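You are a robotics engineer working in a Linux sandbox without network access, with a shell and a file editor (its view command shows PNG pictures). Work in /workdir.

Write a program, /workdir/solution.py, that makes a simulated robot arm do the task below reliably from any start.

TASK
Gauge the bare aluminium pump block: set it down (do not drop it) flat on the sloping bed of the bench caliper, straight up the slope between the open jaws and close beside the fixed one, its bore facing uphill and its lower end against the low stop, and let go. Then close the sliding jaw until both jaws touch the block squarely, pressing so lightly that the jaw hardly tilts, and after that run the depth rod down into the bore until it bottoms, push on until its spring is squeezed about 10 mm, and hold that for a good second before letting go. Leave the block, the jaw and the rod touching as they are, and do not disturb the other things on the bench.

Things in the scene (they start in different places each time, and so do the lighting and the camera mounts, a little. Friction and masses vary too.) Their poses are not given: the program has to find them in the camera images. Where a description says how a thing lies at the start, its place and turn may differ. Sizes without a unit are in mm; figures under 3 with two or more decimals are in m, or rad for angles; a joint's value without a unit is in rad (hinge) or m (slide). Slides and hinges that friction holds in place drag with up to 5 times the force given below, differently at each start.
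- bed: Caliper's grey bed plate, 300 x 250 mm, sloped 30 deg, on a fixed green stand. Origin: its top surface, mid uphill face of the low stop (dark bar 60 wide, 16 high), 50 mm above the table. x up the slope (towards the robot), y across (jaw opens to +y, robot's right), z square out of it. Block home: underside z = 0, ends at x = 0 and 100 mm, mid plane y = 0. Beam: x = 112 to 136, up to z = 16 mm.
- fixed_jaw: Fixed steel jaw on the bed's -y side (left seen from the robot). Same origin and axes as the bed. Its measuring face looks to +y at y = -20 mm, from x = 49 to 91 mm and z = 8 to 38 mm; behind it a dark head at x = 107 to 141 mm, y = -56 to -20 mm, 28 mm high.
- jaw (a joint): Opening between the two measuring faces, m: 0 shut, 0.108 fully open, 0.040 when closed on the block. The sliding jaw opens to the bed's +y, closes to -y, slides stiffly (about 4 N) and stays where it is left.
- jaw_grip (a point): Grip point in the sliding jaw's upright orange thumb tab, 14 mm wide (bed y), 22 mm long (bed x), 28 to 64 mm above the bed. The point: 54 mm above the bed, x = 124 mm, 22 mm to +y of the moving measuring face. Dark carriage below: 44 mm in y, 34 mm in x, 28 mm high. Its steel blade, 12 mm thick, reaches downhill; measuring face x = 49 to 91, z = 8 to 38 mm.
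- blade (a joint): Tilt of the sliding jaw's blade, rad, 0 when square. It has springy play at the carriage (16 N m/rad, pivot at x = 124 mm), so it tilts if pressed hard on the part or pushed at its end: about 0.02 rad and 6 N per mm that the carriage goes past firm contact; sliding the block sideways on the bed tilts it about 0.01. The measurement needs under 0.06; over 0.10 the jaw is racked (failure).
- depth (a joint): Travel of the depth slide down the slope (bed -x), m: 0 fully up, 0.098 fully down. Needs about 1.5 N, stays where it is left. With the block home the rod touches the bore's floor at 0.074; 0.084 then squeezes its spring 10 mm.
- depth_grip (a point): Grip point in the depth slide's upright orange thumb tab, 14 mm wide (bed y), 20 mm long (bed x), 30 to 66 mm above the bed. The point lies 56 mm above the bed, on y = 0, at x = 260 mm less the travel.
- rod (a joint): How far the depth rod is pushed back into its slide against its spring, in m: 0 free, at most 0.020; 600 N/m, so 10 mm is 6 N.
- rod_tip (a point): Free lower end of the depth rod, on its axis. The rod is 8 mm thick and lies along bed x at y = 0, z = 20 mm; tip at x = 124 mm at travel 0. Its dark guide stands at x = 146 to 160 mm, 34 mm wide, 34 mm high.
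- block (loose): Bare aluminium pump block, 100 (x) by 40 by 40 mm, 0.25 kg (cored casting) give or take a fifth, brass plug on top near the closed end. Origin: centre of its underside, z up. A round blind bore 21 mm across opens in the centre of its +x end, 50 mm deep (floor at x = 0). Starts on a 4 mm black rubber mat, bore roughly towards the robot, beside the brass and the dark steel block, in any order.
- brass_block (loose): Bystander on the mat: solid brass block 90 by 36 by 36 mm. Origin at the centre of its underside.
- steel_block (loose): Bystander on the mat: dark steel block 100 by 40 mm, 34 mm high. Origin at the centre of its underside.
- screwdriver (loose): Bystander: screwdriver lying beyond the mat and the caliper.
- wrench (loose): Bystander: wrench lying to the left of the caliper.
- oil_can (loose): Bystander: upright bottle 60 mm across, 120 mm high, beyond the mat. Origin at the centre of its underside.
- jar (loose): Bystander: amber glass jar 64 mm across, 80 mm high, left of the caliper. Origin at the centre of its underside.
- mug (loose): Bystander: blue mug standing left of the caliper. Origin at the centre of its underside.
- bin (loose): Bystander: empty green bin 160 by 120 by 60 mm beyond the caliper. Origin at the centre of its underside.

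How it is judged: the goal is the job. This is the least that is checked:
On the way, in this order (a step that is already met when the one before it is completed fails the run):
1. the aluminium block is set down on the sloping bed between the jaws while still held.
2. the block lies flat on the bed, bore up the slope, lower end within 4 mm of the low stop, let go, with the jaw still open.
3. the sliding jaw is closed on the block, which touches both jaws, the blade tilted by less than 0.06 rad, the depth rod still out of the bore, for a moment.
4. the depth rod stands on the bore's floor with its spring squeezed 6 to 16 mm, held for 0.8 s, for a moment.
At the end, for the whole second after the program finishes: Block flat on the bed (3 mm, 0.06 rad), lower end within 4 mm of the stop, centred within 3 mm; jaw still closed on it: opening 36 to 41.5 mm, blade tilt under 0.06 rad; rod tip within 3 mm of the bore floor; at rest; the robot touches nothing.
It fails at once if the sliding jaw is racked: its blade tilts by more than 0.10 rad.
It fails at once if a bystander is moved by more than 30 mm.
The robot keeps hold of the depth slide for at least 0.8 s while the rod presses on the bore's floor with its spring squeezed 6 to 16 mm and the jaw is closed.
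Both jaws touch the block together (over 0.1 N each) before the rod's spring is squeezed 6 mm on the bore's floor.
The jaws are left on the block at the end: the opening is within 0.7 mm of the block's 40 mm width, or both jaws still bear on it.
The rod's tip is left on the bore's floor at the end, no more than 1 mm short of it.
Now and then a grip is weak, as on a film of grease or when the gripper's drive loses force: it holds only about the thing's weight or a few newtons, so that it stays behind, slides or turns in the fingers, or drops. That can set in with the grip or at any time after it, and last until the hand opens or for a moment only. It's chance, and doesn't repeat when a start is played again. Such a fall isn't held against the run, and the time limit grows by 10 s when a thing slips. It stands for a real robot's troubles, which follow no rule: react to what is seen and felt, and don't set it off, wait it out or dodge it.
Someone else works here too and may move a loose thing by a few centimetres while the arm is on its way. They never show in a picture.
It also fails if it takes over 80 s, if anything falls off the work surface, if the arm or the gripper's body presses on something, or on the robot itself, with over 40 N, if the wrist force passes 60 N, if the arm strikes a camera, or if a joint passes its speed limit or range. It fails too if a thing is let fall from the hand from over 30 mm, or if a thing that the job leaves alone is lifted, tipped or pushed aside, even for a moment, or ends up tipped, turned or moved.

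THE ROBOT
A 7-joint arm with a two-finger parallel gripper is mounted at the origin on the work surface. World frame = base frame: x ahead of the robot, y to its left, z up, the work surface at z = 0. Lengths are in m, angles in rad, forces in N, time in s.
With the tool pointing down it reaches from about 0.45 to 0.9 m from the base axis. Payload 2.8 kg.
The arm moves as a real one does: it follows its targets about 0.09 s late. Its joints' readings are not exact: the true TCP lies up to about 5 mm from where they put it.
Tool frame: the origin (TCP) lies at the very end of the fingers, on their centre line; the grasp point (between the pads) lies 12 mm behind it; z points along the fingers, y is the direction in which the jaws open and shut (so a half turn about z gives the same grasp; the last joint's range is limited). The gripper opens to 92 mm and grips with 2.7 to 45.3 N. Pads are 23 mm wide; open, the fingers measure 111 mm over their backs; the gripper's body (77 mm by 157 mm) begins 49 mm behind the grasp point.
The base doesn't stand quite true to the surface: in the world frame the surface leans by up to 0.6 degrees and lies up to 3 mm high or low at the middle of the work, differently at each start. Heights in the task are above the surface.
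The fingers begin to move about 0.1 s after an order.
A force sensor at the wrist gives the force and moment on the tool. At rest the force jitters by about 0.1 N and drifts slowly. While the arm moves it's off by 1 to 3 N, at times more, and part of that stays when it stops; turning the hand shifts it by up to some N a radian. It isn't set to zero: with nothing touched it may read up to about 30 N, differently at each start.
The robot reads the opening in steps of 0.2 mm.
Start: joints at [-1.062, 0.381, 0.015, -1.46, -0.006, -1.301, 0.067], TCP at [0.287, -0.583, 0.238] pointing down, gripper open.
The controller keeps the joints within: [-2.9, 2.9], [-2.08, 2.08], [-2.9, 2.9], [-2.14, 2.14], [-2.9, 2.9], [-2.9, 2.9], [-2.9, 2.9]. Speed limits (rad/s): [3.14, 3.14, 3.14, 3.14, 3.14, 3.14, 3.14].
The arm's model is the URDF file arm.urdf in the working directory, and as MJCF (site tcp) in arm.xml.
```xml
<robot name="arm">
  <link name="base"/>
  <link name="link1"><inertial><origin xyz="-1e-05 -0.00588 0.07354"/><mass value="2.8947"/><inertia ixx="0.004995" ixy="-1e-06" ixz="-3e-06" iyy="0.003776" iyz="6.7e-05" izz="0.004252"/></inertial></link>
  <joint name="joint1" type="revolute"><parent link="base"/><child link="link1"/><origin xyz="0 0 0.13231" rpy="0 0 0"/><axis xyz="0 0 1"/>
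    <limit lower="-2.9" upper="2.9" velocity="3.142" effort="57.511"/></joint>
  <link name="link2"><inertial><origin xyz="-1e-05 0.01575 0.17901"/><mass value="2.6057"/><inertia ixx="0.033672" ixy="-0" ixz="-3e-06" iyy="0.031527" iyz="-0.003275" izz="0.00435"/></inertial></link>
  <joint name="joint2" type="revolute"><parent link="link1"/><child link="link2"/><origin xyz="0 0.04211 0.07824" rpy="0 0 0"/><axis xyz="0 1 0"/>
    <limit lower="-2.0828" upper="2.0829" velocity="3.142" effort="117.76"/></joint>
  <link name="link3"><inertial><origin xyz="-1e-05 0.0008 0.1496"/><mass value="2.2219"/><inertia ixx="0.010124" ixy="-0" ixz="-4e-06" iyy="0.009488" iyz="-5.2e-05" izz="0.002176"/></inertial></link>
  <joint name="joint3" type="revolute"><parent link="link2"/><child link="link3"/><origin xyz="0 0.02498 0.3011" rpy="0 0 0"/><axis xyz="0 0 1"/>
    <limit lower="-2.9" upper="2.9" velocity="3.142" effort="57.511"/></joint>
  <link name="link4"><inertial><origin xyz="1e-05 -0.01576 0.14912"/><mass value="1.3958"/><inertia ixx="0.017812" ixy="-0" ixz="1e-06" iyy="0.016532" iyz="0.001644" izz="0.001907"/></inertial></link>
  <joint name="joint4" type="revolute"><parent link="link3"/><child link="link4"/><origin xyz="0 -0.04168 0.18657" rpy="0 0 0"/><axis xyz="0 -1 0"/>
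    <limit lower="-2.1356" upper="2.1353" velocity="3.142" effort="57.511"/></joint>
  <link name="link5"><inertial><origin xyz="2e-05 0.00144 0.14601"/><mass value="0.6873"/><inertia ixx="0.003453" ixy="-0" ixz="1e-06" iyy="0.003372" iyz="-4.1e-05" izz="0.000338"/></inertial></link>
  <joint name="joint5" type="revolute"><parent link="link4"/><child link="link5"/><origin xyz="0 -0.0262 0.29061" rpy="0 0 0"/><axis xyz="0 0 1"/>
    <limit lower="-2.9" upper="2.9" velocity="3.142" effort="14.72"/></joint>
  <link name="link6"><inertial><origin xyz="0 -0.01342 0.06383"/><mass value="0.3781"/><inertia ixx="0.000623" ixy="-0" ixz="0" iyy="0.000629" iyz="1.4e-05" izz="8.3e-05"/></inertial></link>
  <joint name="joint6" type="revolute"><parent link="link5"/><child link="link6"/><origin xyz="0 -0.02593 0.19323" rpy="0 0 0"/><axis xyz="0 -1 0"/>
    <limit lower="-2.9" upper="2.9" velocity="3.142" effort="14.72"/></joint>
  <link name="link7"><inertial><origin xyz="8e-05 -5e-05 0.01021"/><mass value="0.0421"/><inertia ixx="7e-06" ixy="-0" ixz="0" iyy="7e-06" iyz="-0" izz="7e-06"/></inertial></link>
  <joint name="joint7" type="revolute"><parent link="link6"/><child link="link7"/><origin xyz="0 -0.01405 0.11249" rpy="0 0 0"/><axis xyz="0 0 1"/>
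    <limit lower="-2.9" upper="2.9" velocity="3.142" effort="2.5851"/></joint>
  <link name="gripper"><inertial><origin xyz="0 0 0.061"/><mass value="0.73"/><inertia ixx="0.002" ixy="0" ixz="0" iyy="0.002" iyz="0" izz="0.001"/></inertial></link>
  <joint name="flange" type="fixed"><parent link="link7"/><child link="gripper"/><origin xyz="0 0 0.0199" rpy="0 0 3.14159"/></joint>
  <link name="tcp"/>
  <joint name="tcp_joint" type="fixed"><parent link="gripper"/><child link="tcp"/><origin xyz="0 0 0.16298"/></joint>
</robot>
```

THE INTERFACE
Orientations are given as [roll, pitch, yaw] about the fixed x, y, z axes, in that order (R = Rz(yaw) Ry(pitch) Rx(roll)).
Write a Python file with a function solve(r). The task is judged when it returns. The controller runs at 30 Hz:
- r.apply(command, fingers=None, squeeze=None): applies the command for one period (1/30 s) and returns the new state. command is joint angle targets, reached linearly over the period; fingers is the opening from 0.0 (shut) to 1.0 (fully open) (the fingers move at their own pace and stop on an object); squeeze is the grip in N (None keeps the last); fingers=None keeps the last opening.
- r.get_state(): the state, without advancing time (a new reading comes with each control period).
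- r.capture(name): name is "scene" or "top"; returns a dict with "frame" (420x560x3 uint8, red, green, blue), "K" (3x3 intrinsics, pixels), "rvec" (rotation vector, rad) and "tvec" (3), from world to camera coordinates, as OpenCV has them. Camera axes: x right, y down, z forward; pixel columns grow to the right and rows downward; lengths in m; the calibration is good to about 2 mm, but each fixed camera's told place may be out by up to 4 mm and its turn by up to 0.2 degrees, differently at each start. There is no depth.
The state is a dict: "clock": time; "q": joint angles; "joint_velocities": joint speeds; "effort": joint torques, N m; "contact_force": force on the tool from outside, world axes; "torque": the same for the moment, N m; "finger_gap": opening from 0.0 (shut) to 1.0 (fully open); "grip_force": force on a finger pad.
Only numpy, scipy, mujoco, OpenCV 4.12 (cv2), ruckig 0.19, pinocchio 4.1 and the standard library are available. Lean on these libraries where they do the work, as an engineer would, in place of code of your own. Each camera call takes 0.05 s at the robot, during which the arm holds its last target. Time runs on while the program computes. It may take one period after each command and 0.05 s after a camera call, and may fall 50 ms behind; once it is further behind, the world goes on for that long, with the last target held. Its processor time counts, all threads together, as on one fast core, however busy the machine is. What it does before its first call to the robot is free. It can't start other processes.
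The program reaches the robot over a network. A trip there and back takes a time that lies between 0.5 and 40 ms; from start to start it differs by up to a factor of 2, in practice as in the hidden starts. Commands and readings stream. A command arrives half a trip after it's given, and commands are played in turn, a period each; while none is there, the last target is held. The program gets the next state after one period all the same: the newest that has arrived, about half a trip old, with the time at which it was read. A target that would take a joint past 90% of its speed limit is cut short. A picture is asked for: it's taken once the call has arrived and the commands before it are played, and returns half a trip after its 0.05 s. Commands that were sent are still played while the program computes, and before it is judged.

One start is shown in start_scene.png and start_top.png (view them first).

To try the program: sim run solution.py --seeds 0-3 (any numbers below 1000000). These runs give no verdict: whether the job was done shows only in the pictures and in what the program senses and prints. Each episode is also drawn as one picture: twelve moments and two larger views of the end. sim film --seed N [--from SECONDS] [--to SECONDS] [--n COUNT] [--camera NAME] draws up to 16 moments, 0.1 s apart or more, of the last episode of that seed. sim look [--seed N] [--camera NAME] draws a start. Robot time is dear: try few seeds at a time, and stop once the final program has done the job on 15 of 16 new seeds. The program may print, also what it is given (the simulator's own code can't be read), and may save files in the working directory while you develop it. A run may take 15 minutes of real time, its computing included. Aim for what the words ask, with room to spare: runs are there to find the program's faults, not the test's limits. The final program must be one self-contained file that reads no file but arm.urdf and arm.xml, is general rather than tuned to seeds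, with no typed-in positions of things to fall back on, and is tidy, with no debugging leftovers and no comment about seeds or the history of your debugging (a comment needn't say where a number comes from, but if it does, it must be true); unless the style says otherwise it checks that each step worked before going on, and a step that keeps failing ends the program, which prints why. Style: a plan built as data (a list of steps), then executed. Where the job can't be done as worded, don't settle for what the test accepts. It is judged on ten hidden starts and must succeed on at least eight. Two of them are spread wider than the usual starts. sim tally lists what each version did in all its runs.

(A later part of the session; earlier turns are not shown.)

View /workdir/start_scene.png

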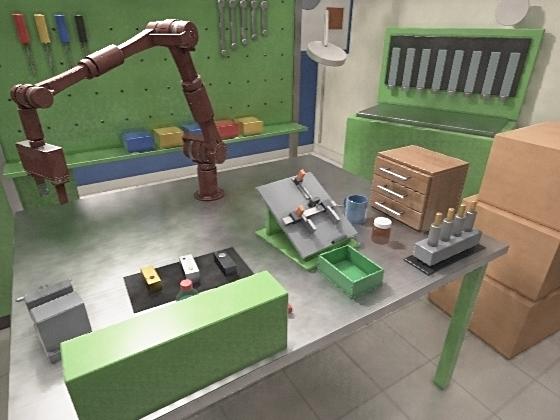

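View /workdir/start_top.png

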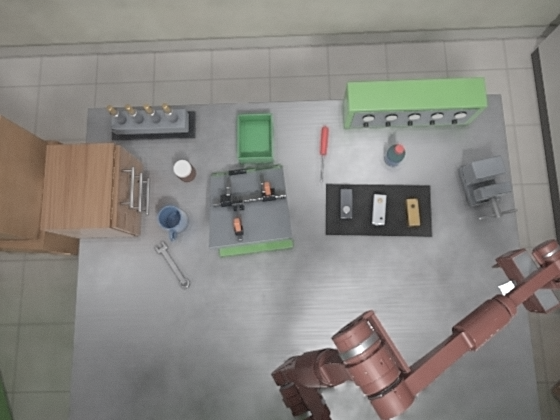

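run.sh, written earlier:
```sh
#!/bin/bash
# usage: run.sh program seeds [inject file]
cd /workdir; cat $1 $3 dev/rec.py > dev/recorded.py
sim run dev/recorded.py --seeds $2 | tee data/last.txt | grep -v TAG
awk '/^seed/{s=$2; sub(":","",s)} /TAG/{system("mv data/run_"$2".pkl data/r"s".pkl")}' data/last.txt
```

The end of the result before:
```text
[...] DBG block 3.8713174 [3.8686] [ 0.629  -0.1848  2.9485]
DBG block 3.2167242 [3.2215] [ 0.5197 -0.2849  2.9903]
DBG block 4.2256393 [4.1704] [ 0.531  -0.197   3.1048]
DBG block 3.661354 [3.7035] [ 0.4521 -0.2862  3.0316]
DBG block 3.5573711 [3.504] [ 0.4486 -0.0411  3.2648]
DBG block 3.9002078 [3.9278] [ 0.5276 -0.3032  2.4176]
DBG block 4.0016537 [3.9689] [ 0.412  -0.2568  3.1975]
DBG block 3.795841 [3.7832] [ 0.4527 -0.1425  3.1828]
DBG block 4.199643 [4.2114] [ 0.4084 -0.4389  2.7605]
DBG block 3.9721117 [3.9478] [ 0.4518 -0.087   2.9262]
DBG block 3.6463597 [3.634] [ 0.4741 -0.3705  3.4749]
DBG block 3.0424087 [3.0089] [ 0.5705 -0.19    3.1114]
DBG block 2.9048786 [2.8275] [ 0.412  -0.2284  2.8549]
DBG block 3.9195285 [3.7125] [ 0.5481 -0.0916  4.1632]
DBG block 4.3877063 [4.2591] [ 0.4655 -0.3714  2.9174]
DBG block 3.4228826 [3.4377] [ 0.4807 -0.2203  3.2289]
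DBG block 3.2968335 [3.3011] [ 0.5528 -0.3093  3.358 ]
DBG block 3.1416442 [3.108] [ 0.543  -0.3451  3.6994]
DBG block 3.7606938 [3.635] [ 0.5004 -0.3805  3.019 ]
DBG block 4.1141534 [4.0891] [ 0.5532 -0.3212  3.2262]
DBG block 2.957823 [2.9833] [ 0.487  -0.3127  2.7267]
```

```bash
cd /workdir; PYTHONPATH=dev python - <<'E'
from ed import *
between("def places_near(","FACE_POINTS = ","")
between("def locate_block(","def newcomers",'''def locate_block(views, plane, spots, reach):
    """(x, y, yaw) on the plane of the block if it lies plug up near one of the spots, else None.

    reach is how far in x, y and yaw it may be from a spot; it may point either way.
    """
    def likeness(places):
        return np.max([block_likeness(view, plane, places) for view in views], axis=0)

    xs, ys, turns = (np.arange(-r, r + step / 2, step)
                     for r, step in zip(reach, (2 * MM, 2 * MM, 0.05)))
    offsets = np.array(list(itertools.product(xs, ys, np.r_[turns, turns + np.pi])))
    for spot in spots:
        scores = likeness(spot + offsets)
        place, _ = fit(views, lambda x, y, yaw: block_model(plane @ pose(x, y, yaw=yaw)),
                       spot + offsets[scores.argmax()], (1.5 * MM, 1.5 * MM, 0.03),
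                       (0.02, 0.02, 0.3))
        print("DBG block", scores.max(), likeness(place[None]), place)
        # Chance patterns may resemble the marks, but not once the block's outline is fitted.
        if (scores.max() + likeness(place[None])[0]) / 2 > 1.7:
            return place
    return None


def locate_between_jaws(views, bed):
    return locate_block(views, bed, [(55 * MM, 24 * MM, 0)], (8 * MM, 28 * MM, 0.5))


''')
rep("places_near(spots, 6 * MM, 4 * MM, 0.1)","spots, (6 * MM, 4 * MM, 0.1)")
rep("places_near(spots, 20 * MM, 20 * MM, 0.3)","spots, (20 * MM, 20 * MM, 0.3)")
rep("Per (x, y, yaw): over 1 if an even face with the brass plug and dark port shows there.","Per (x, y, yaw): about 3 if an even face with the brass plug and dark port shows there.")
save()
E
sed -i "s/^_PLANS=.*/_PLANS={'0.02603':[(4,1.6,9,'weak')], '0.02627':[(1,3.3,.3,'drop'),(2,1.3,9,'weak')]}/" dev/inj.py
cat >> dev/inj.py <<'E'
def _carry(job,done=[]):
    if not done and '%.5f'%job.robot.caps[0][2]['tvec'][0]=='0.02603':
        done.append(1); a=job.arm; P=pose(.55,-.09,0,yaw=2.5)
        a.move(job.holding(.08),P@pose(z=.08)@job.grip,P@pose(z=.012)@job.grip); a.wait(.2); a.release(.05); raise Fault('injected: left on the bench')
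    carry(job)
PLAN[3]=PLAN[3]._replace(action=_carry)
E
dev/run.sh solution.py 13,15,3,5 dev/inj.py | grep -v "DBG caliper"
```

```text
seed 13: ran (64.98 s, 1.51 s of it while the program computed)
  peaks (forces smoothed over 0.04 s; joint_speed as a share of its limit): {'wrist_N': 18.62, 'joint_speed': 0.58}
  printed:
      0.8 DBG block 3.6092937 [3.6017] [ 0.4741 -0.3706  3.4752]
      6.2 DBG tipping 0.003579782906495782
      9.2 _carry: injected: left on the bench
     12.2 DBG block 1.9808471 [0.124] [ 0.4602 -0.4622  6.1511]
     12.2 DBG block 0.060062017 [-0.0198] [0.6004 0.3582 1.3429]
     12.3 DBG block 0.17260118 [0.0833] [0.453  0.3593 6.0926]
     12.4 DBG block 0.74994045 [0.3649] [0.0539 0.0479 0.0947]
     12.6 DBG block 2.034385 [3.4234] [ 0.5497 -0.0856  2.5198]
     18.0 DBG tipping -0.006699451853286424
     21.7 DBG down [54.635 20.   ] 15.389810587195106 [-50.7388  -6.5255]
     24.0 DBG down [59.635 20.   ] 0.10770923135160043 [32.5905 -7.1453]
     25.1 DBG stop 55.09837525608551
     31.2 DBG seat 0.8119200045016258 [27.5115  0.7893 12.6484]
     35.6 DBG block 3.0127015 [1.9938] [0.0506 0.0026 0.0029]
     39.9 DBG jaw 99.61188177889271 101.87209724580723
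     42.4 close_jaw: the grip was lost
     45.1 DBG jaw 70.59398623980383 70.74527378763321
     48.4 DBG closed 39.51730065297644 5.853607017023554
     53.8 DBG depth 12.671713064341025 14.729974429868292
     58.6 DBG floor 70.06379408407626 10.031739136969433 9.91641833539943
     63.7 Done. The cameras show opening 42.9 mm, depth travel 84.8 mm, block 0.8 mm from the stop, 3.1 mm off centre.
seed 15: ran (50.08 s, 1.31 s of it while the program computed)
  peaks (forces smoothed over 0.04 s; joint_speed as a share of its limit): {'wrist_N': 11.27, 'joint_speed': 0.47}
  printed:
      0.8 DBG block 2.8582604 [2.7911] [ 0.4118 -0.2284  2.8542]
      6.0 DBG tipping -0.005343193417017705
      8.7 set_down: the grip was lost
     12.2 DBG block 1.7032031 [-0.3064] [ 0.3913 -0.4727  6.1938]
     12.2 DBG block 0.056430582 [-0.0271] [ 0.2991 -0.3484  1.3851]
     12.2 DBG block 0.513663 [-0.2914] [ 0.4215 -0.3613  6.2305]
     12.3 DBG block 3.5583296 [3.4393] [ 0.0507  0.0213 -0.0035]
     20.9 DBG seat 3.636931656759785 [24.4459  3.7465 12.2418]
     25.2 DBG block 3.9635916 [3.7389] [ 0.0507  0.0014 -0.0057]
     29.4 DBG jaw 102.9375261045999 104.01279104689013
     33.0 DBG closed 39.52642454019829 5.91384196300811
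     38.1 DBG depth 6.106650624036388 5.313533246940321
     43.8 DBG floor 74.91741389334602 10.049844995282484 10.115797999237712
     48.8 Done. The cameras show opening 41.1 mm, depth travel 78.5 mm, block 1.0 mm from the stop, 1.3 mm off centre.
seed 3: ran (48.77 s, 1.01 s of it while the program computed)
  peaks (forces smoothed over 0.04 s; joint_speed as a share of its limit): {'wrist_N': 13.79, 'joint_speed': 0.47}
  printed:
      0.8 DBG block 3.8774617 [3.8623] [ 0.6289 -0.1848  2.9487]
      6.1 DBG tipping 0.009015182623255244
     10.5 DBG down [56. 20.] 2.3527266041134003 [ 15.38   -23.0971]
     11.6 DBG stop 51.436780404808296
     18.7 DBG seat 0.15454540736414316 [25.2032  0.1327 14.4164]
     23.1 DBG block 3.4844441 [3.3337] [ 0.051   0.0008 -0.0043]
     27.4 DBG jaw 104.15938200937897 105.15491973025725
     31.5 DBG closed 39.12187537510239 5.783036935423591
     36.8 DBG depth 3.4130517637959903 3.991440131181561
     42.3 DBG floor 73.29010912764802 10.110240157813713 9.952274919608824
     47.5 Done. The cameras show opening 40.5 mm, depth travel 83.7 mm, block 1.3 mm from the stop, 1.0 mm off centre.
seed 5: ran (47.26 s, 1.03 s of it while the program computed)
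  peaks (forces smoothed over 0.04 s; joint_speed as a share of its limit): {'wrist_N': 18.13, 'joint_speed': 0.46}
  printed:
      0.8 DBG block 4.1032267 [3.904] [ 0.5311 -0.1971  3.105 ]
      6.0 DBG tipping -0.010985869631917652
     10.6 DBG down [56. 20.] 4.0127605553755705 [ 37.1001 -21.4511]
     11.4 DBG stop 55.417946875768536
     17.6 DBG seat -0.11649654507659649 [27.5371 -0.188  16.6646]
     22.0 DBG block 4.0381002 [3.5748] [0.0507 0.0015 0.0068]
     26.4 DBG jaw 86.89769242822932 87.73313280702918
     30.1 DBG closed 39.43914248564952 5.829041395793298
     35.4 DBG depth 10.82977102069387 10.856528143625585
     40.8 DBG floor 72.18154520171375 10.092646782014505 10.314403252015833
     45.9 Done. The cameras show opening 41.4 mm, depth travel 80.3 mm, block 0.9 mm from the stop, 1.7 mm off centre.
seed 3 drawn, picture: /workdir/pics/film_49_3.png
seed 5 drawn, picture: /workdir/pics/film_49_5.png
seed 13 drawn, picture: /workdir/pics/film_49_13.png
seed 15 drawn, picture: /workdir/pics/film_49_15.png
4 run
```

```bash
cd /workdir; PYTHONPATH=dev python - <<'E'
from ed import *
import ed,re
ed.s=re.sub(r' *print\("DBG.*\n','',ed.s)
rep("(0, -17, 269,","(0, -18, 268,"); rep("(1, 195, 213,","(1, 194, 212,"); rep("(1, 5, 20,","(1, 4, 19,"); rep("(2, -10, 290,","(2, -11, 289,"); rep("(7, -9, 0, -30, 30, 0, 16), ","(7, -10, 0, -30, 30, 0, 16),")
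rep("ROD_TIP_X - self.travel) / 2,","ROD_TIP_X - self.travel) / 2 + 2 * MM,")
rep('''pressing with {press:.1f} N")
''','''pressing with {press:.1f} N")
        print(f"Jaw closed to {opening() / MM:.1f} mm, pressing with {press:.1f} N.")
''')
rep('''squeezed {squeeze / MM:.1f} mm")
''','''squeezed {squeeze / MM:.1f} mm")
        print(f"Floor felt at {floor / MM:.1f} mm, spring held squeezed {squeeze / MM:.1f} mm.")
''')
rep('''speed=0.018)


def check_result(job):
    arm = job.arm
    arm.move(job.hover(), job.depth_tab(HOVER_Z + 40 * MM))
    arm.swing(arm.home)
''','''speed=0.018)
    arm.move(job.depth_tab(HOVER_Z + 40 * MM))


def check_result(job):
    job.arm.swing(job.arm.home)
''')
save()
E
cat > dev/mv.py <<'E'
from chk import *
for s in (3,5,6,7,8,9,10,11,12,13,14,15,16,17,19,20):
    j,log,caps,marks=get(s); S.find_block(j)
    now=S.View(caps[4][2],j.shifts['scene']); assert caps[4][0]=='scene'; empty=caps[-1][2]['frame'].astype(np.float32)
    uv=now.project(S.block_model(j.block)[0][1]); m=cv2.fillConvexPoly(np.zeros((420,560),np.uint8),cv2.convexHull(uv.round().astype(np.int32)),1)
    rim=cv2.dilate(m,np.ones((11,11)))>m; o,n=j.block_view.image.min(2),now.image.min(2)
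    out='%d still: %.3f %.2f '%(s,np.mean(n[rim]>o[rim]+30),np.mean((n<.55*o)[m>0])); im=now.image.copy()
    for d in (.012,.02,.035):
        out+=' | '
        for a in np.arange(8)*np.pi/4:
            du=(now.project(S.block_model(j.block@S.pose(d*np.cos(a),d*np.sin(a)))[0][1])-uv).mean(0); M=np.c_[np.eye(2),du]
            w=cv2.warpAffine(m.astype(np.float32),M,(560,420))[...,None]
            now.image=np.where(cv2.dilate(m,np.ones((3,3)))[...,None]>0,empty,im)*(1-w)+w*cv2.warpAffine(im,M,(560,420))
            out+='X' if S.block_moved(j.block_view,now,j.block) else '.'
    print(out)
E
OMP_NUM_THREADS=1 python dev/mv.py; awk 'length>100' solution.py; sed -n '/- the job/,$p' solution.py
```

```text
3 still: 0.000 0.00  | .....XXX | .XX..XXX | .XXX.XXX
5 still: 0.000 0.03  | ....XXXX | XXXXXXXX | XXXXXXXX
6 still: 0.000 0.00  | .....XX. | ..X..XXX | .XXX.XXX
7 still: 0.000 0.03  | .....XX. | ....XXX. | .XXXXXXX
8 still: 0.006 0.02  | ..XX.... | .XXX.XX. | .XXXXXXX
9 still: 0.002 0.04  | .....XX. | ..X..XXX | ..XXXXXX
10 still: 0.000 0.02  | .....XX. | .....XXX | XXX.XXXX
11 still: 0.000 0.02  | .XXX.... | .XXX..X. | .XXXXXXX
12 still: 0.000 0.00  | ..XXXXXX | .XXXXXXX | .XXXXXXX
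13 still: 0.000 0.04  | .....XXX | ....XXXX | .XXXXXXX
14 still: 0.000 0.01  | .....XX. | .....XXX | ..XXXXXX
15 still: 0.000 0.02  | .XXX.XXX | .XXX.XXX | .XXXXXXX
16 still: 0.000 0.07  | ........ | X......X | XX.XXXXX
17 still: 0.000 0.02  | .XXX.XXX | .XXXXXXX | XXXXXXXX
19 still: 0.008 0.09  | XXXXXXXX | XXXXXXXX | XXXXXXXX
20 still: 0.000 0.10  | .....XXX | .XX.XXXX | ..XXXXXX
# ---------------------------------------------------------------- the job

class Job:
    """What is known about the bench so far."""

    def __init__(self, robot):
        self.robot, self.arm = robot, Arm(robot)
        self.shifts = {"top": np.zeros(2), "scene": np.zeros(2)}
        self.first_view = None          # top view of the untouched bench
        self.block_view = None          # scene view from when the block was last located
        self.bed_seen = None            # the bed's pose according to the cameras
        self.bed = None                 # the same according to the arm, corrected by touch
        self.opening = self.travel = None
        self.block = None               # where the block lies, or was taken from
        self.block_stayed = False       # found in the same place twice running
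        self.block_on_bed = False
        self.grip = None                # the tool's pose in the held block's frame
        self.finger_room = 13 * MM      # between each open finger and the block

    def look(self, *cameras):
        return [View(self.robot.capture(name), self.shifts[name]) for name in cameras]

    def hand_on_bed(self):
        return place_in(self.bed, self.arm.pose)

    def holding(self, z):
        """The tool's pose with the block z above its resting place."""
        return self.block @ pose(z=z) @ self.grip

    def landing(self):
        """(x, y) on the bed with room round the block, and for the fingers between the jaws."""
        return np.array([min(BEAM_X, ROD_TIP_X - self.travel) / 2 + 2 * MM,
                         min((self.opening - BLOCK_WIDTH) / 2, 20 * MM)])

    def jaw_tab(self, z):
        return self.bed @ hand(JAW_TAB_X, JAW_TAB_Y + self.opening, z)

    def depth_tab(self, z):
        return self.bed @ hand(DEPTH_TAB_X - self.travel, 0, z, turn=np.pi / 2)

    def hover(self):
        """The pose square above the hand's present one that is clear of the caliper."""
        rise = HOVER_Z - place_in(self.bed, self.arm.target)[2]
        return shifted(self.arm.target, max(rise, 0) * self.bed[:3, 2])


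def find_caliper(job):
    views = job.look("top", "scene")
    found, shifts = fit(views, lambda *p: caliper_model(bed_pose(*p[:4]), *p[4:]),
                        guess_caliper(*views), np.array([1.5, 1.5, 1.5, 10, 1.5, 1.5]) * MM,
                        (0.05, 0.05, 0.002, 1, 0.05, 0.05), shift_spread=1.0)
    require(abs(shifts).max() < 5, "the cameras disagree about the caliper")
    for name, view, shift in zip(("top", "scene"), views, shifts):
        job.shifts[name] = view.shift = shift
    job.first_view = views[0]
    job.bed = job.bed_seen = bed_pose(*found[:4])
    job.opening, job.travel = found[4:]


def clear_view(job):
    """Put down the block if it is held, and take the arm out of the cameras' way."""
    arm = job.arm
    if arm.at_home:
        return
    arm.move(arm.pose)
    if arm.held:
        down = -job.block[:3, 2]
        if np.linalg.norm(place_in(job.holding(0), arm.target)) > 60 * MM:
            arm.move(job.holding(CARRY_Z), job.holding(35 * MM))
        arm.touch(down, 0.015, 45 * MM, force=4)
        arm.held = None
        arm.relax(down)
    if arm.gap < BLOCK_WIDTH + 6 * MM:
        arm.release(BLOCK_WIDTH + 10 * MM, speed=0.1)
    rise = np.clip(CARRY_Z - arm.target[2, 3], 0, 70 * MM)
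    clear = shifted(arm.target, -rise * arm.target[:3, 2])
    arm.move(clear, shifted(clear, (0, 0, max(CARRY_Z + 10 * MM - clear[2, 3], 0))))
    arm.swing(arm.home)
    arm.wait(0.2)


def find_block(job):
    """Look for the block on the mat, else between the jaws, else wherever the bench has changed."""
    clear_view(job)
    top, scene = job.look("top", "scene")
    plane = pose(z=MAT_HEIGHT)
    spots = block_shaped_spots(top, top.image.min(2))
    place = locate_block([top], plane, spots, (6 * MM, 4 * MM, 0.1))
    if place is None:
        plane = job.bed
        place = locate_between_jaws([top, scene], job.bed_seen)
    if place is None:
        plane = pose()
        spots = block_shaped_spots(top, newcomers(job.first_view, top))
        place = locate_block([top], plane, spots, (20 * MM, 20 * MM, 0.3))
    require(place is not None, "the block is not to be seen lying flat with its plug up")
    block = plane @ pose(*place[:2], yaw=place[2])
    job.block_stayed = job.block is not None and np.linalg.norm(place_in(job.block, block)) < 3 * MM
    job.block, job.block_on_bed, job.block_view = block, plane is job.bed, scene


def balanced_grip(arm, block):
    """A grip on the block's middle. The hand leans only as far as the elbow's range demands."""
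    for lean in np.radians(sorted(range(-21, 22, 3), key=abs)):
        grip = pose(BALANCE_X, 0, BLOCK_GRIP_Z + PAD_DEPTH, pitch=lean) @ hand(0, 0, -PAD_DEPTH)
        with suppress(Fault):
            if all(abs(arm.inverse(block @ grip, arm.q)) < JOINT_RANGE - 0.02):
                return grip
    raise Fault("the block lies out of reach")


def pick_up(job):
    arm, up = job.arm, job.block[:3, 2]
    descent = 48 * MM
    job.grip = balanced_grip(arm, job.block)
    arm.fingers = BLOCK_WIDTH + 2 * job.finger_room
    arm.swing(arm.inverse(job.holding(CARRY_Z), arm.q))
    arm.move(job.holding(descent))
    require(job.block_stayed or not block_moved(job.block_view, *job.look("scene"), job.block),
            "the block has been moved")
    if arm.touch(-up, 0.04, descent, force=4):
        job.finger_room = 8 * MM
        arm.relax(-up, clearance=5 * MM)
        raise Fault("a finger came down on something")
    arm.wait(0.3)
    empty = arm.mean("torque", 4)
    arm.grasp(BLOCK_WIDTH)
    arm.move(job.holding(12 * MM))
    arm.wait(0.3)
    balanced = np.cross(WRIST_LEVER * arm.target[:3, 2], -BLOCK_WEIGHT * up)
    tipping = (arm.mean("torque", 4) - empty - balanced) @ job.block[:3, 1]
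    require(abs(tipping) < 0.035 + np.linalg.norm(balanced) / 5,
            "the block is not held by its middle")
    require(arm.grip_is_firm(), "the grip has gone weak")


def carry(job):
    """Bring the block in from the side to plumb above its place, where a slip does least harm."""
    beside = job.bed @ pose(70 * MM, 220 * MM, 110 * MM, pitch=SLOPE)
    over = job.bed @ pose(92 * MM, job.landing()[1], 88 * MM)
    job.arm.move(job.holding(CARRY_Z), beside @ job.grip, over @ job.grip, overlap=0.45)


def lower_block(job, spot, start):
    """Lower the block at a spot on the bed until it bears on something.

    Returns the height reached, and where under the block it bears, as (x, y) from its middle.
    """
    arm, axes = job.arm, job.bed[:3, :3]
    up = axes[:, 2]
    arm.move(job.bed @ pose(*spot, start) @ job.grip, speed=0.15)
    arm.wait(0.25)
    free_force, free_moment = arm.force(), arm.mean("torque", 3)
    arm.creep(-up, 0.022, start + 8 * MM, lambda: (arm.force() - free_force) @ up > 4)
    arm.wait(0.2)
    block = arm.pose @ np.linalg.inv(job.grip)
    sensor = transform(arm.pose, (0, 0, -PAD_DEPTH - WRIST_LEVER))
    force = arm.force() - free_force
    moment = arm.mean("torque", 3) - free_moment + np.cross(sensor - block[:3, 3], force)
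    return place_in(job.bed, block)[2], (np.cross(up, moment) @ axes)[:2] / max(force @ up, 3)


def set_down(job):
    """Set the block down between the jaws, clear of stop and beam, and ease it to the stop."""
    arm, downhill, down = job.arm, -job.bed[:3, 0], -job.bed[:3, 2]
    spot, start = job.landing(), 26 * MM
    for _ in range(3):
        height, contact = lower_block(job, spot, start)
        if height < 11 * MM:
            break
        axis = np.argmax(abs(contact))
        spot[axis] -= np.sign(contact[axis]) * 5 * MM
        start = height + 6 * MM
        arm.relax(down, clearance=6 * MM)
    else:
        # It bears early everywhere: it has slid down in the fingers and is on the bed after all.
        lower_block(job, job.landing(), start)
        height = 0
    arm.relax(down)
    arm.touch(downhill, 0.012, 15 * MM, 3.5, arm.side_force)
    x, y, _ = place_in(job.bed, arm.pose @ np.linalg.inv(job.grip))
    arm.relax(downhill)
    arm.release(BLOCK_WIDTH + 8 * MM, speed=0.03)
    job.block = job.bed @ pose(np.clip(x, 46 * MM, 54 * MM), y, np.clip(height, -4 * MM, 5 * MM))
    job.block_on_bed = True


def seat_block(job):
    """Take the block by its lower end and feel it home: fixed jaw, low stop, bed. Let go."""
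    arm = job.arm
    uphill, across, up = job.bed[:3, :3].T
    job.grip = hand(LOW_GRIP_X, 0, BLOCK_GRIP_Z)
    if arm.at_home:
        arm.fingers = BLOCK_WIDTH + 22 * MM
        arm.swing(arm.inverse(shifted(job.holding(60 * MM), (0, 0, 50 * MM)), arm.q))
        arm.move(job.holding(45 * MM))
        require(not arm.touch(-up, 0.04, 45 * MM, force=4), "a finger came down on something")
    arm.move(job.holding(0))
    arm.grasp(BLOCK_WIDTH)
    x, y, z = place_in(job.bed, job.block)
    y = min(y, job.opening - BLOCK_WIDTH - 8 * MM)
    arm.move(job.bed @ pose(x + 2 * MM, y, z + 3 * MM) @ job.grip)

    require(arm.touch(-across, 0.015, job.hand_on_bed()[1] + 14 * MM, 2.5, arm.side_force),
            "the fixed jaw was not felt")
    y = job.hand_on_bed()[1]
    arm.relax(-across, clearance=0.4 * MM)
    require(abs(y) < 11 * MM, "the block met something before the fixed jaw")
    require(arm.touch(-uphill, 0.01, 18 * MM, 3.5, arm.side_force), "the low stop was not felt")
    arm.relax(-uphill)
    require(arm.touch(-up, 0.01, 12 * MM, force=5), "the bed was not felt")
    z = job.hand_on_bed()[2] - BLOCK_GRIP_Z
    arm.relax(-up)
    arm.release(BLOCK_WIDTH + 18 * MM, speed=0.03)
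    job.bed = job.bed @ pose(y=y, z=np.clip(z, -2 * MM, 3 * MM))


def check_block(job):
    clear_view(job)
    place = locate_between_jaws(job.look("top", "scene"), job.bed_seen)
    require(place is not None and all(abs(place - (BLOCK_LENGTH / 2, 0, 0)) < (SIGHT, SIGHT, 0.1)),
            "the block is not seen lying against the stop beside the fixed jaw")


def take_tab(job, tab, width):
    """Come down over a thumb tab and grip it. tab(z) is the tool's pose z above the bed."""
    arm = job.arm
    if arm.at_home:
        arm.swing(arm.inverse(shifted(tab(HOVER_Z), (0, 0, 60 * MM)), arm.q))
    arm.move(job.hover(), tab(HOVER_Z))
    arm.fingers = width + 26 * MM
    arm.move(tab(TAB_GRIP_Z + 27 * MM))
    require(not arm.touch(-job.bed[:3, 2], 0.04, 27 * MM, force=5), "a finger came down on the tab")
    arm.grasp(width)


def close_jaw(job):
    """Slide the jaw up to the block, learn its drag on the way, and press just a little more."""
    arm, shut = job.arm, -job.bed[:3, 1]

    def opening():
        return job.hand_on_bed()[1] + (arm.gap - JAW_TAB_WIDTH) / 2 - JAW_TAB_Y

    def slide(direction, speed, until):
        require(arm.creep(direction, speed, 100 * MM, until), "the jaw does not slide")

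    take_tab(job, job.jaw_tab, JAW_TAB_WIDTH)
    try:
        slide(-shut, 0.03, lambda: opening() > BLOCK_WIDTH + 15 * MM)
        slide(shut, 0.035, lambda: opening() < BLOCK_WIDTH + 15 * MM)
        slide(shut, 0.01, lambda: opening() < BLOCK_WIDTH + 5 * MM)
        drag = arm.side_force(10)
        slide(shut, 0.008, lambda: (drag - arm.side_force()) @ shut > JAW_PRESS - 1
              or opening() < BLOCK_WIDTH - 7 * MM)
        arm.wait(0.4)
        press = (drag - arm.side_force()) @ shut
        require(press > JAW_PRESS / 2 and opening() < BLOCK_WIDTH + 2.5 * MM,
                f"the jaw stopped at {opening() / MM:.1f} mm, pressing with {press:.1f} N")
        print(f"Jaw closed to {opening() / MM:.1f} mm, pressing with {press:.1f} N.")
    finally:
        arm.held = None
        arm.relax(shut)
        job.opening = opening()
        arm.release(JAW_TAB_WIDTH + 22 * MM)


def floor_from_push(travels, forces):
    """Travel at which a steady drag starts to grow at the rod's spring rate."""
    trials = np.arange(travels[0], travels[-1], 0.1 * MM)
    spring = ROD_SPRING * np.maximum(travels - trials[:, None], 0)
    return trials[np.var(forces - spring, axis=1).argmin()]


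def gauge_depth(job):
    """Run the rod to the bore's floor, squeeze its spring, hold, and let it ease back."""
    arm, down = job.arm, -job.bed[:3, 0]
    travels, forces = [], []

    def travel():
        return DEPTH_TAB_X - job.hand_on_bed()[0] - (arm.gap - DEPTH_TAB_LENGTH) / 2

    def slide(direction, speed, until):
        require(arm.creep(direction, speed, 100 * MM, until), "the depth slide does not move")

    def spring_felt():
        travels.append(travel())
        forces.append(-arm.force(1) @ down)
        return (len(forces) > 20 and np.mean(forces[-5:]) - np.median(forces) > 3.5
                or travel() > FLOOR_TRAVEL + 16 * MM)

    take_tab(job, job.depth_tab, DEPTH_TAB_LENGTH)
    try:
        slide(-down, 0.03, lambda: travel() < FLOOR_TRAVEL - 22 * MM)
        slide(down, 0.035, lambda: travel() > FLOOR_TRAVEL - 20 * MM)
        slide(down, 0.012, spring_felt)
        floor = floor_from_push(np.array(travels), np.array(forces))
        require(abs(floor - FLOOR_TRAVEL) < 11 * MM, "the rod did not meet the bore's floor")
        slide(down, 0.006, lambda: travel() > floor + ROD_SQUEEZE - 0.5 * MM)
        arm.wait(HOLD_TIME)
        squeeze = travel() - floor
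        require(abs(squeeze - ROD_SQUEEZE) < 2.5 * MM,
                f"the rod's spring was squeezed {squeeze / MM:.1f} mm")
        print(f"Floor felt at {floor / MM:.1f} mm, spring held squeezed {squeeze / MM:.1f} mm.")
    finally:
        arm.held = None
        arm.relax(down)
        job.travel = travel()
        # Opened slowly, or the spring would throw the slide back and the rod off the floor.
        arm.release(DEPTH_TAB_LENGTH + 28 * MM, speed=0.018)
    arm.move(job.depth_tab(HOVER_Z + 40 * MM))


def check_result(job):
    job.arm.swing(job.arm.home)
    (opening, travel, x, y), _ = fit(
        job.look("top", "scene"),
        lambda opening, travel, x, y: (caliper_model(job.bed_seen, opening, travel)
                                       + block_model(job.bed_seen @ pose(x, y))),
        (BLOCK_WIDTH, FLOOR_TRAVEL + ROD_SQUEEZE / 2, BLOCK_LENGTH / 2, 0),
        [1.5 * MM] * 4, [0.02] * 4)
    seen = (f"opening {opening / MM:.1f} mm, depth travel {travel / MM:.1f} mm, "
            f"block {(x - BLOCK_LENGTH / 2) / MM:.1f} mm from the stop, {y / MM:.1f} mm off centre")
    errors = abs(opening - BLOCK_WIDTH), FLOOR_TRAVEL - travel, abs(x - BLOCK_LENGTH / 2), abs(y)
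    require(max(errors) < SIGHT, f"the cameras show {seen}")
    print(f"Done. The cameras show {seen}.")


def off_bed(job):
    return not job.block_on_bed


# After a fault the plan resumes at the step named in retry_from.
Step = namedtuple("Step", "action retry_from needed", defaults=[lambda job: True])

PLAN = [
    Step(find_caliper, retry_from=find_caliper),
    Step(find_block, retry_from=find_block),
    Step(pick_up, retry_from=find_block, needed=off_bed),
    Step(carry, retry_from=find_block, needed=off_bed),
    Step(set_down, retry_from=find_block, needed=off_bed),
    Step(seat_block, retry_from=find_block),
    Step(check_block, retry_from=find_block),
    Step(close_jaw, retry_from=close_jaw),
    Step(gauge_depth, retry_from=gauge_depth),
    Step(check_result, retry_from=check_result),
]


def solve(r):
    cv2.setNumThreads(1)
    job, faults, index = Job(r), Counter(), 0
    actions = [step.action for step in PLAN]
    while index < len(PLAN):
        step = PLAN[index]
        name = step.action.__name__
        try:
            if step.needed(job):
                step.action(job)
            index += 1
        except Fault as fault:
            faults[name] += 1
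            print(f"{name}: {fault}")
            if faults[name] == TRIES:
                print(f"Stopping: {name} failed {TRIES} times.")
                return
            index = actions.index(step.retry_from)
```

```bash
cd /workdir; PYTHONPATH=dev python - <<'E'
from ed import *
rep("+ 30) > 0.04","+ 30) > 0.015"); rep("[inside > 0]) > 0.4)","[inside > 0]) > 0.14)")
rep('''    def grip_is_firm(self):
        return self.mean("grip_force", 2)''','''    def grip_is_firm(self, periods=2):
        return self.mean("grip_force", periods)''')
rep('''            self.release(width + 12 * MM)
''','''            self.release(width + 12 * MM)
            require(gap > width / 2, "the fingers closed on nothing")
''')
rep('''        squeeze = travel() - floor
''','''        require(arm.grip_is_firm(round(HOLD_TIME / DT)), "the grip was weak during the hold")
        squeeze = travel() - floor
''')
save()
E
OMP_NUM_THREADS=1 python dev/mv.py; sim run solution.py --seeds 100-107 | grep -v drawn
```

```text
3 still: 0.000 0.00  | X...XXXX | XXXXXXXX | XXXXXXXX
5 still: 0.000 0.03  | X.XXXXXX | XXXXXXXX | XXXXXXXX
6 still: 0.000 0.00  | .....XXX | ..XX.XXX | XXXX.XXX
7 still: 0.000 0.03  | ....XXX. | ..XXXXXX | XXXXXXXX
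8 still: 0.006 0.02  | .XXX..XX | .XXXXXXX | .XXXXXXX
9 still: 0.002 0.04  | ..X..XXX | X.XXXXXX | XXXXXXXX
10 still: 0.000 0.02  | .....XXX | X.X..XXX | XXXXXXXX
11 still: 0.000 0.02  | .XXXX.XX | .XXXXXXX | XXXXXXXX
12 still: 0.000 0.00  | .XXXXXXX | .XXXXXXX | XXXXXXXX
13 still: 0.000 0.04  | X...XXXX | XXX.XXXX | XXXXXXXX
14 still: 0.000 0.01  | .....XXX | ....XXXX | .XXXXXXX
15 still: 0.000 0.02  | .XXX.XXX | .XXXXXXX | .XXXXXXX
16 still: 0.000 0.07  | X...X.XX | XX.XXXXX | XX.XXXXX
17 still: 0.000 0.02  | .XXX.XXX | .XXXXXXX | XXXXXXXX
19 still: 0.008 0.09  | XXXXXXXX | XXXXXXXX | XXXXXXXX
20 still: 0.000 0.10  | XXXXXXXX | XXXXXXXX | XXXXXXXX
seed 100: ran (48.37 s, 0.82 s of it while the program computed)
  peaks (forces smoothed over 0.04 s; joint_speed as a share of its limit): {'wrist_N': 18.08, 'joint_speed': 0.46}
  printed:
    Jaw closed to 38.8 mm, pressing with 5.6 N.
    Floor felt at 72.8 mm, spring held squeezed 10.1 mm.
    Done. The cameras show opening 39.4 mm, depth travel 77.7 mm, block 2.2 mm from the stop, -0.7 mm off centre.
seed 101: ran (52.82 s, 0.97 s of it while the program computed)
  peaks (forces smoothed over 0.04 s; joint_speed as a share of its limit): {'wrist_N': 15.7, 'joint_speed': 0.47}
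  printed:
    pick_up: the block has been moved
    Jaw closed to 39.0 mm, pressing with 5.5 N.
    Floor felt at 72.6 mm, spring held squeezed 10.1 mm.
    Done. The cameras show opening 40.1 mm, depth travel 78.6 mm, block 0.7 mm from the stop, 0.7 mm off centre.
seed 102: ran (4.67 s, 2.76 s of it while the program computed)
  peaks (forces smoothed over 0.04 s; joint_speed as a share of its limit): {'wrist_N': 0.06, 'joint_speed': 0.0}
  printed:
    find_block: the block is not to be seen lying flat with its plug up
    find_block: the block is not to be seen lying flat with its plug up
    find_block: the block is not to be seen lying flat with its plug up
    find_block: the block is not to be seen lying flat with its plug up
    Stopping: find_block failed 4 times.
seed 103: ran (46.91 s, 0.81 s of it while the program computed)
  peaks (forces smoothed over 0.04 s; joint_speed as a share of its limit): {'wrist_N': 18.51, 'joint_speed': 0.48}
  printed:
    Jaw closed to 39.3 mm, pressing with 5.6 N.
    Floor felt at 73.5 mm, spring held squeezed 10.1 mm.
    Done. The cameras show opening 39.0 mm, depth travel 83.3 mm, block 1.7 mm from the stop, -0.2 mm off centre.
seed 104: ran (46.43 s, 0.85 s of it while the program computed)
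  peaks (forces smoothed over 0.04 s; joint_speed as a share of its limit): {'wrist_N': 12.92, 'joint_speed': 0.47}
  printed:
    Jaw closed to 39.6 mm, pressing with 5.6 N.
    Floor felt at 73.5 mm, spring held squeezed 10.1 mm.
    Done. The cameras show opening 40.8 mm, depth travel 83.3 mm, block -0.6 mm from the stop, 1.5 mm off centre.
seed 105: ran (49.0 s, 0.78 s of it while the program computed)
  peaks (forces smoothed over 0.04 s; joint_speed as a share of its limit): {'wrist_N': 18.82, 'joint_speed': 0.46}
  printed:
    Jaw closed to 39.5 mm, pressing with 5.8 N.
    Floor felt at 71.7 mm, spring held squeezed 10.1 mm.
    Done. The cameras show opening 40.9 mm, depth travel 84.0 mm, block 0.1 mm from the stop, 1.5 mm off centre.
seed 106: ran (48.03 s, 0.81 s of it while the program computed)
  peaks (forces smoothed over 0.04 s; joint_speed as a share of its limit): {'wrist_N': 12.15, 'joint_speed': 0.47}
  printed:
    Jaw closed to 39.1 mm, pressing with 5.6 N.
    Floor felt at 73.7 mm, spring held squeezed 10.0 mm.
    Done. The cameras show opening 41.3 mm, depth travel 81.3 mm, block 0.0 mm from the stop, 1.4 mm off centre.
seed 107: ran (52.86 s, 0.88 s of it while the program computed)
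  peaks (forces smoothed over 0.04 s; joint_speed as a share of its limit): {'wrist_N': 18.86, 'joint_speed': 0.47}
  printed:
    pick_up: the block has been moved
    Jaw closed to 39.2 mm, pressing with 5.6 N.
    Floor felt at 70.9 mm, spring held squeezed 10.1 mm.
    Done. The cameras show opening 39.0 mm, depth travel 79.6 mm, block 0.3 mm from the stop, -0.0 mm off centre.
8 run
```

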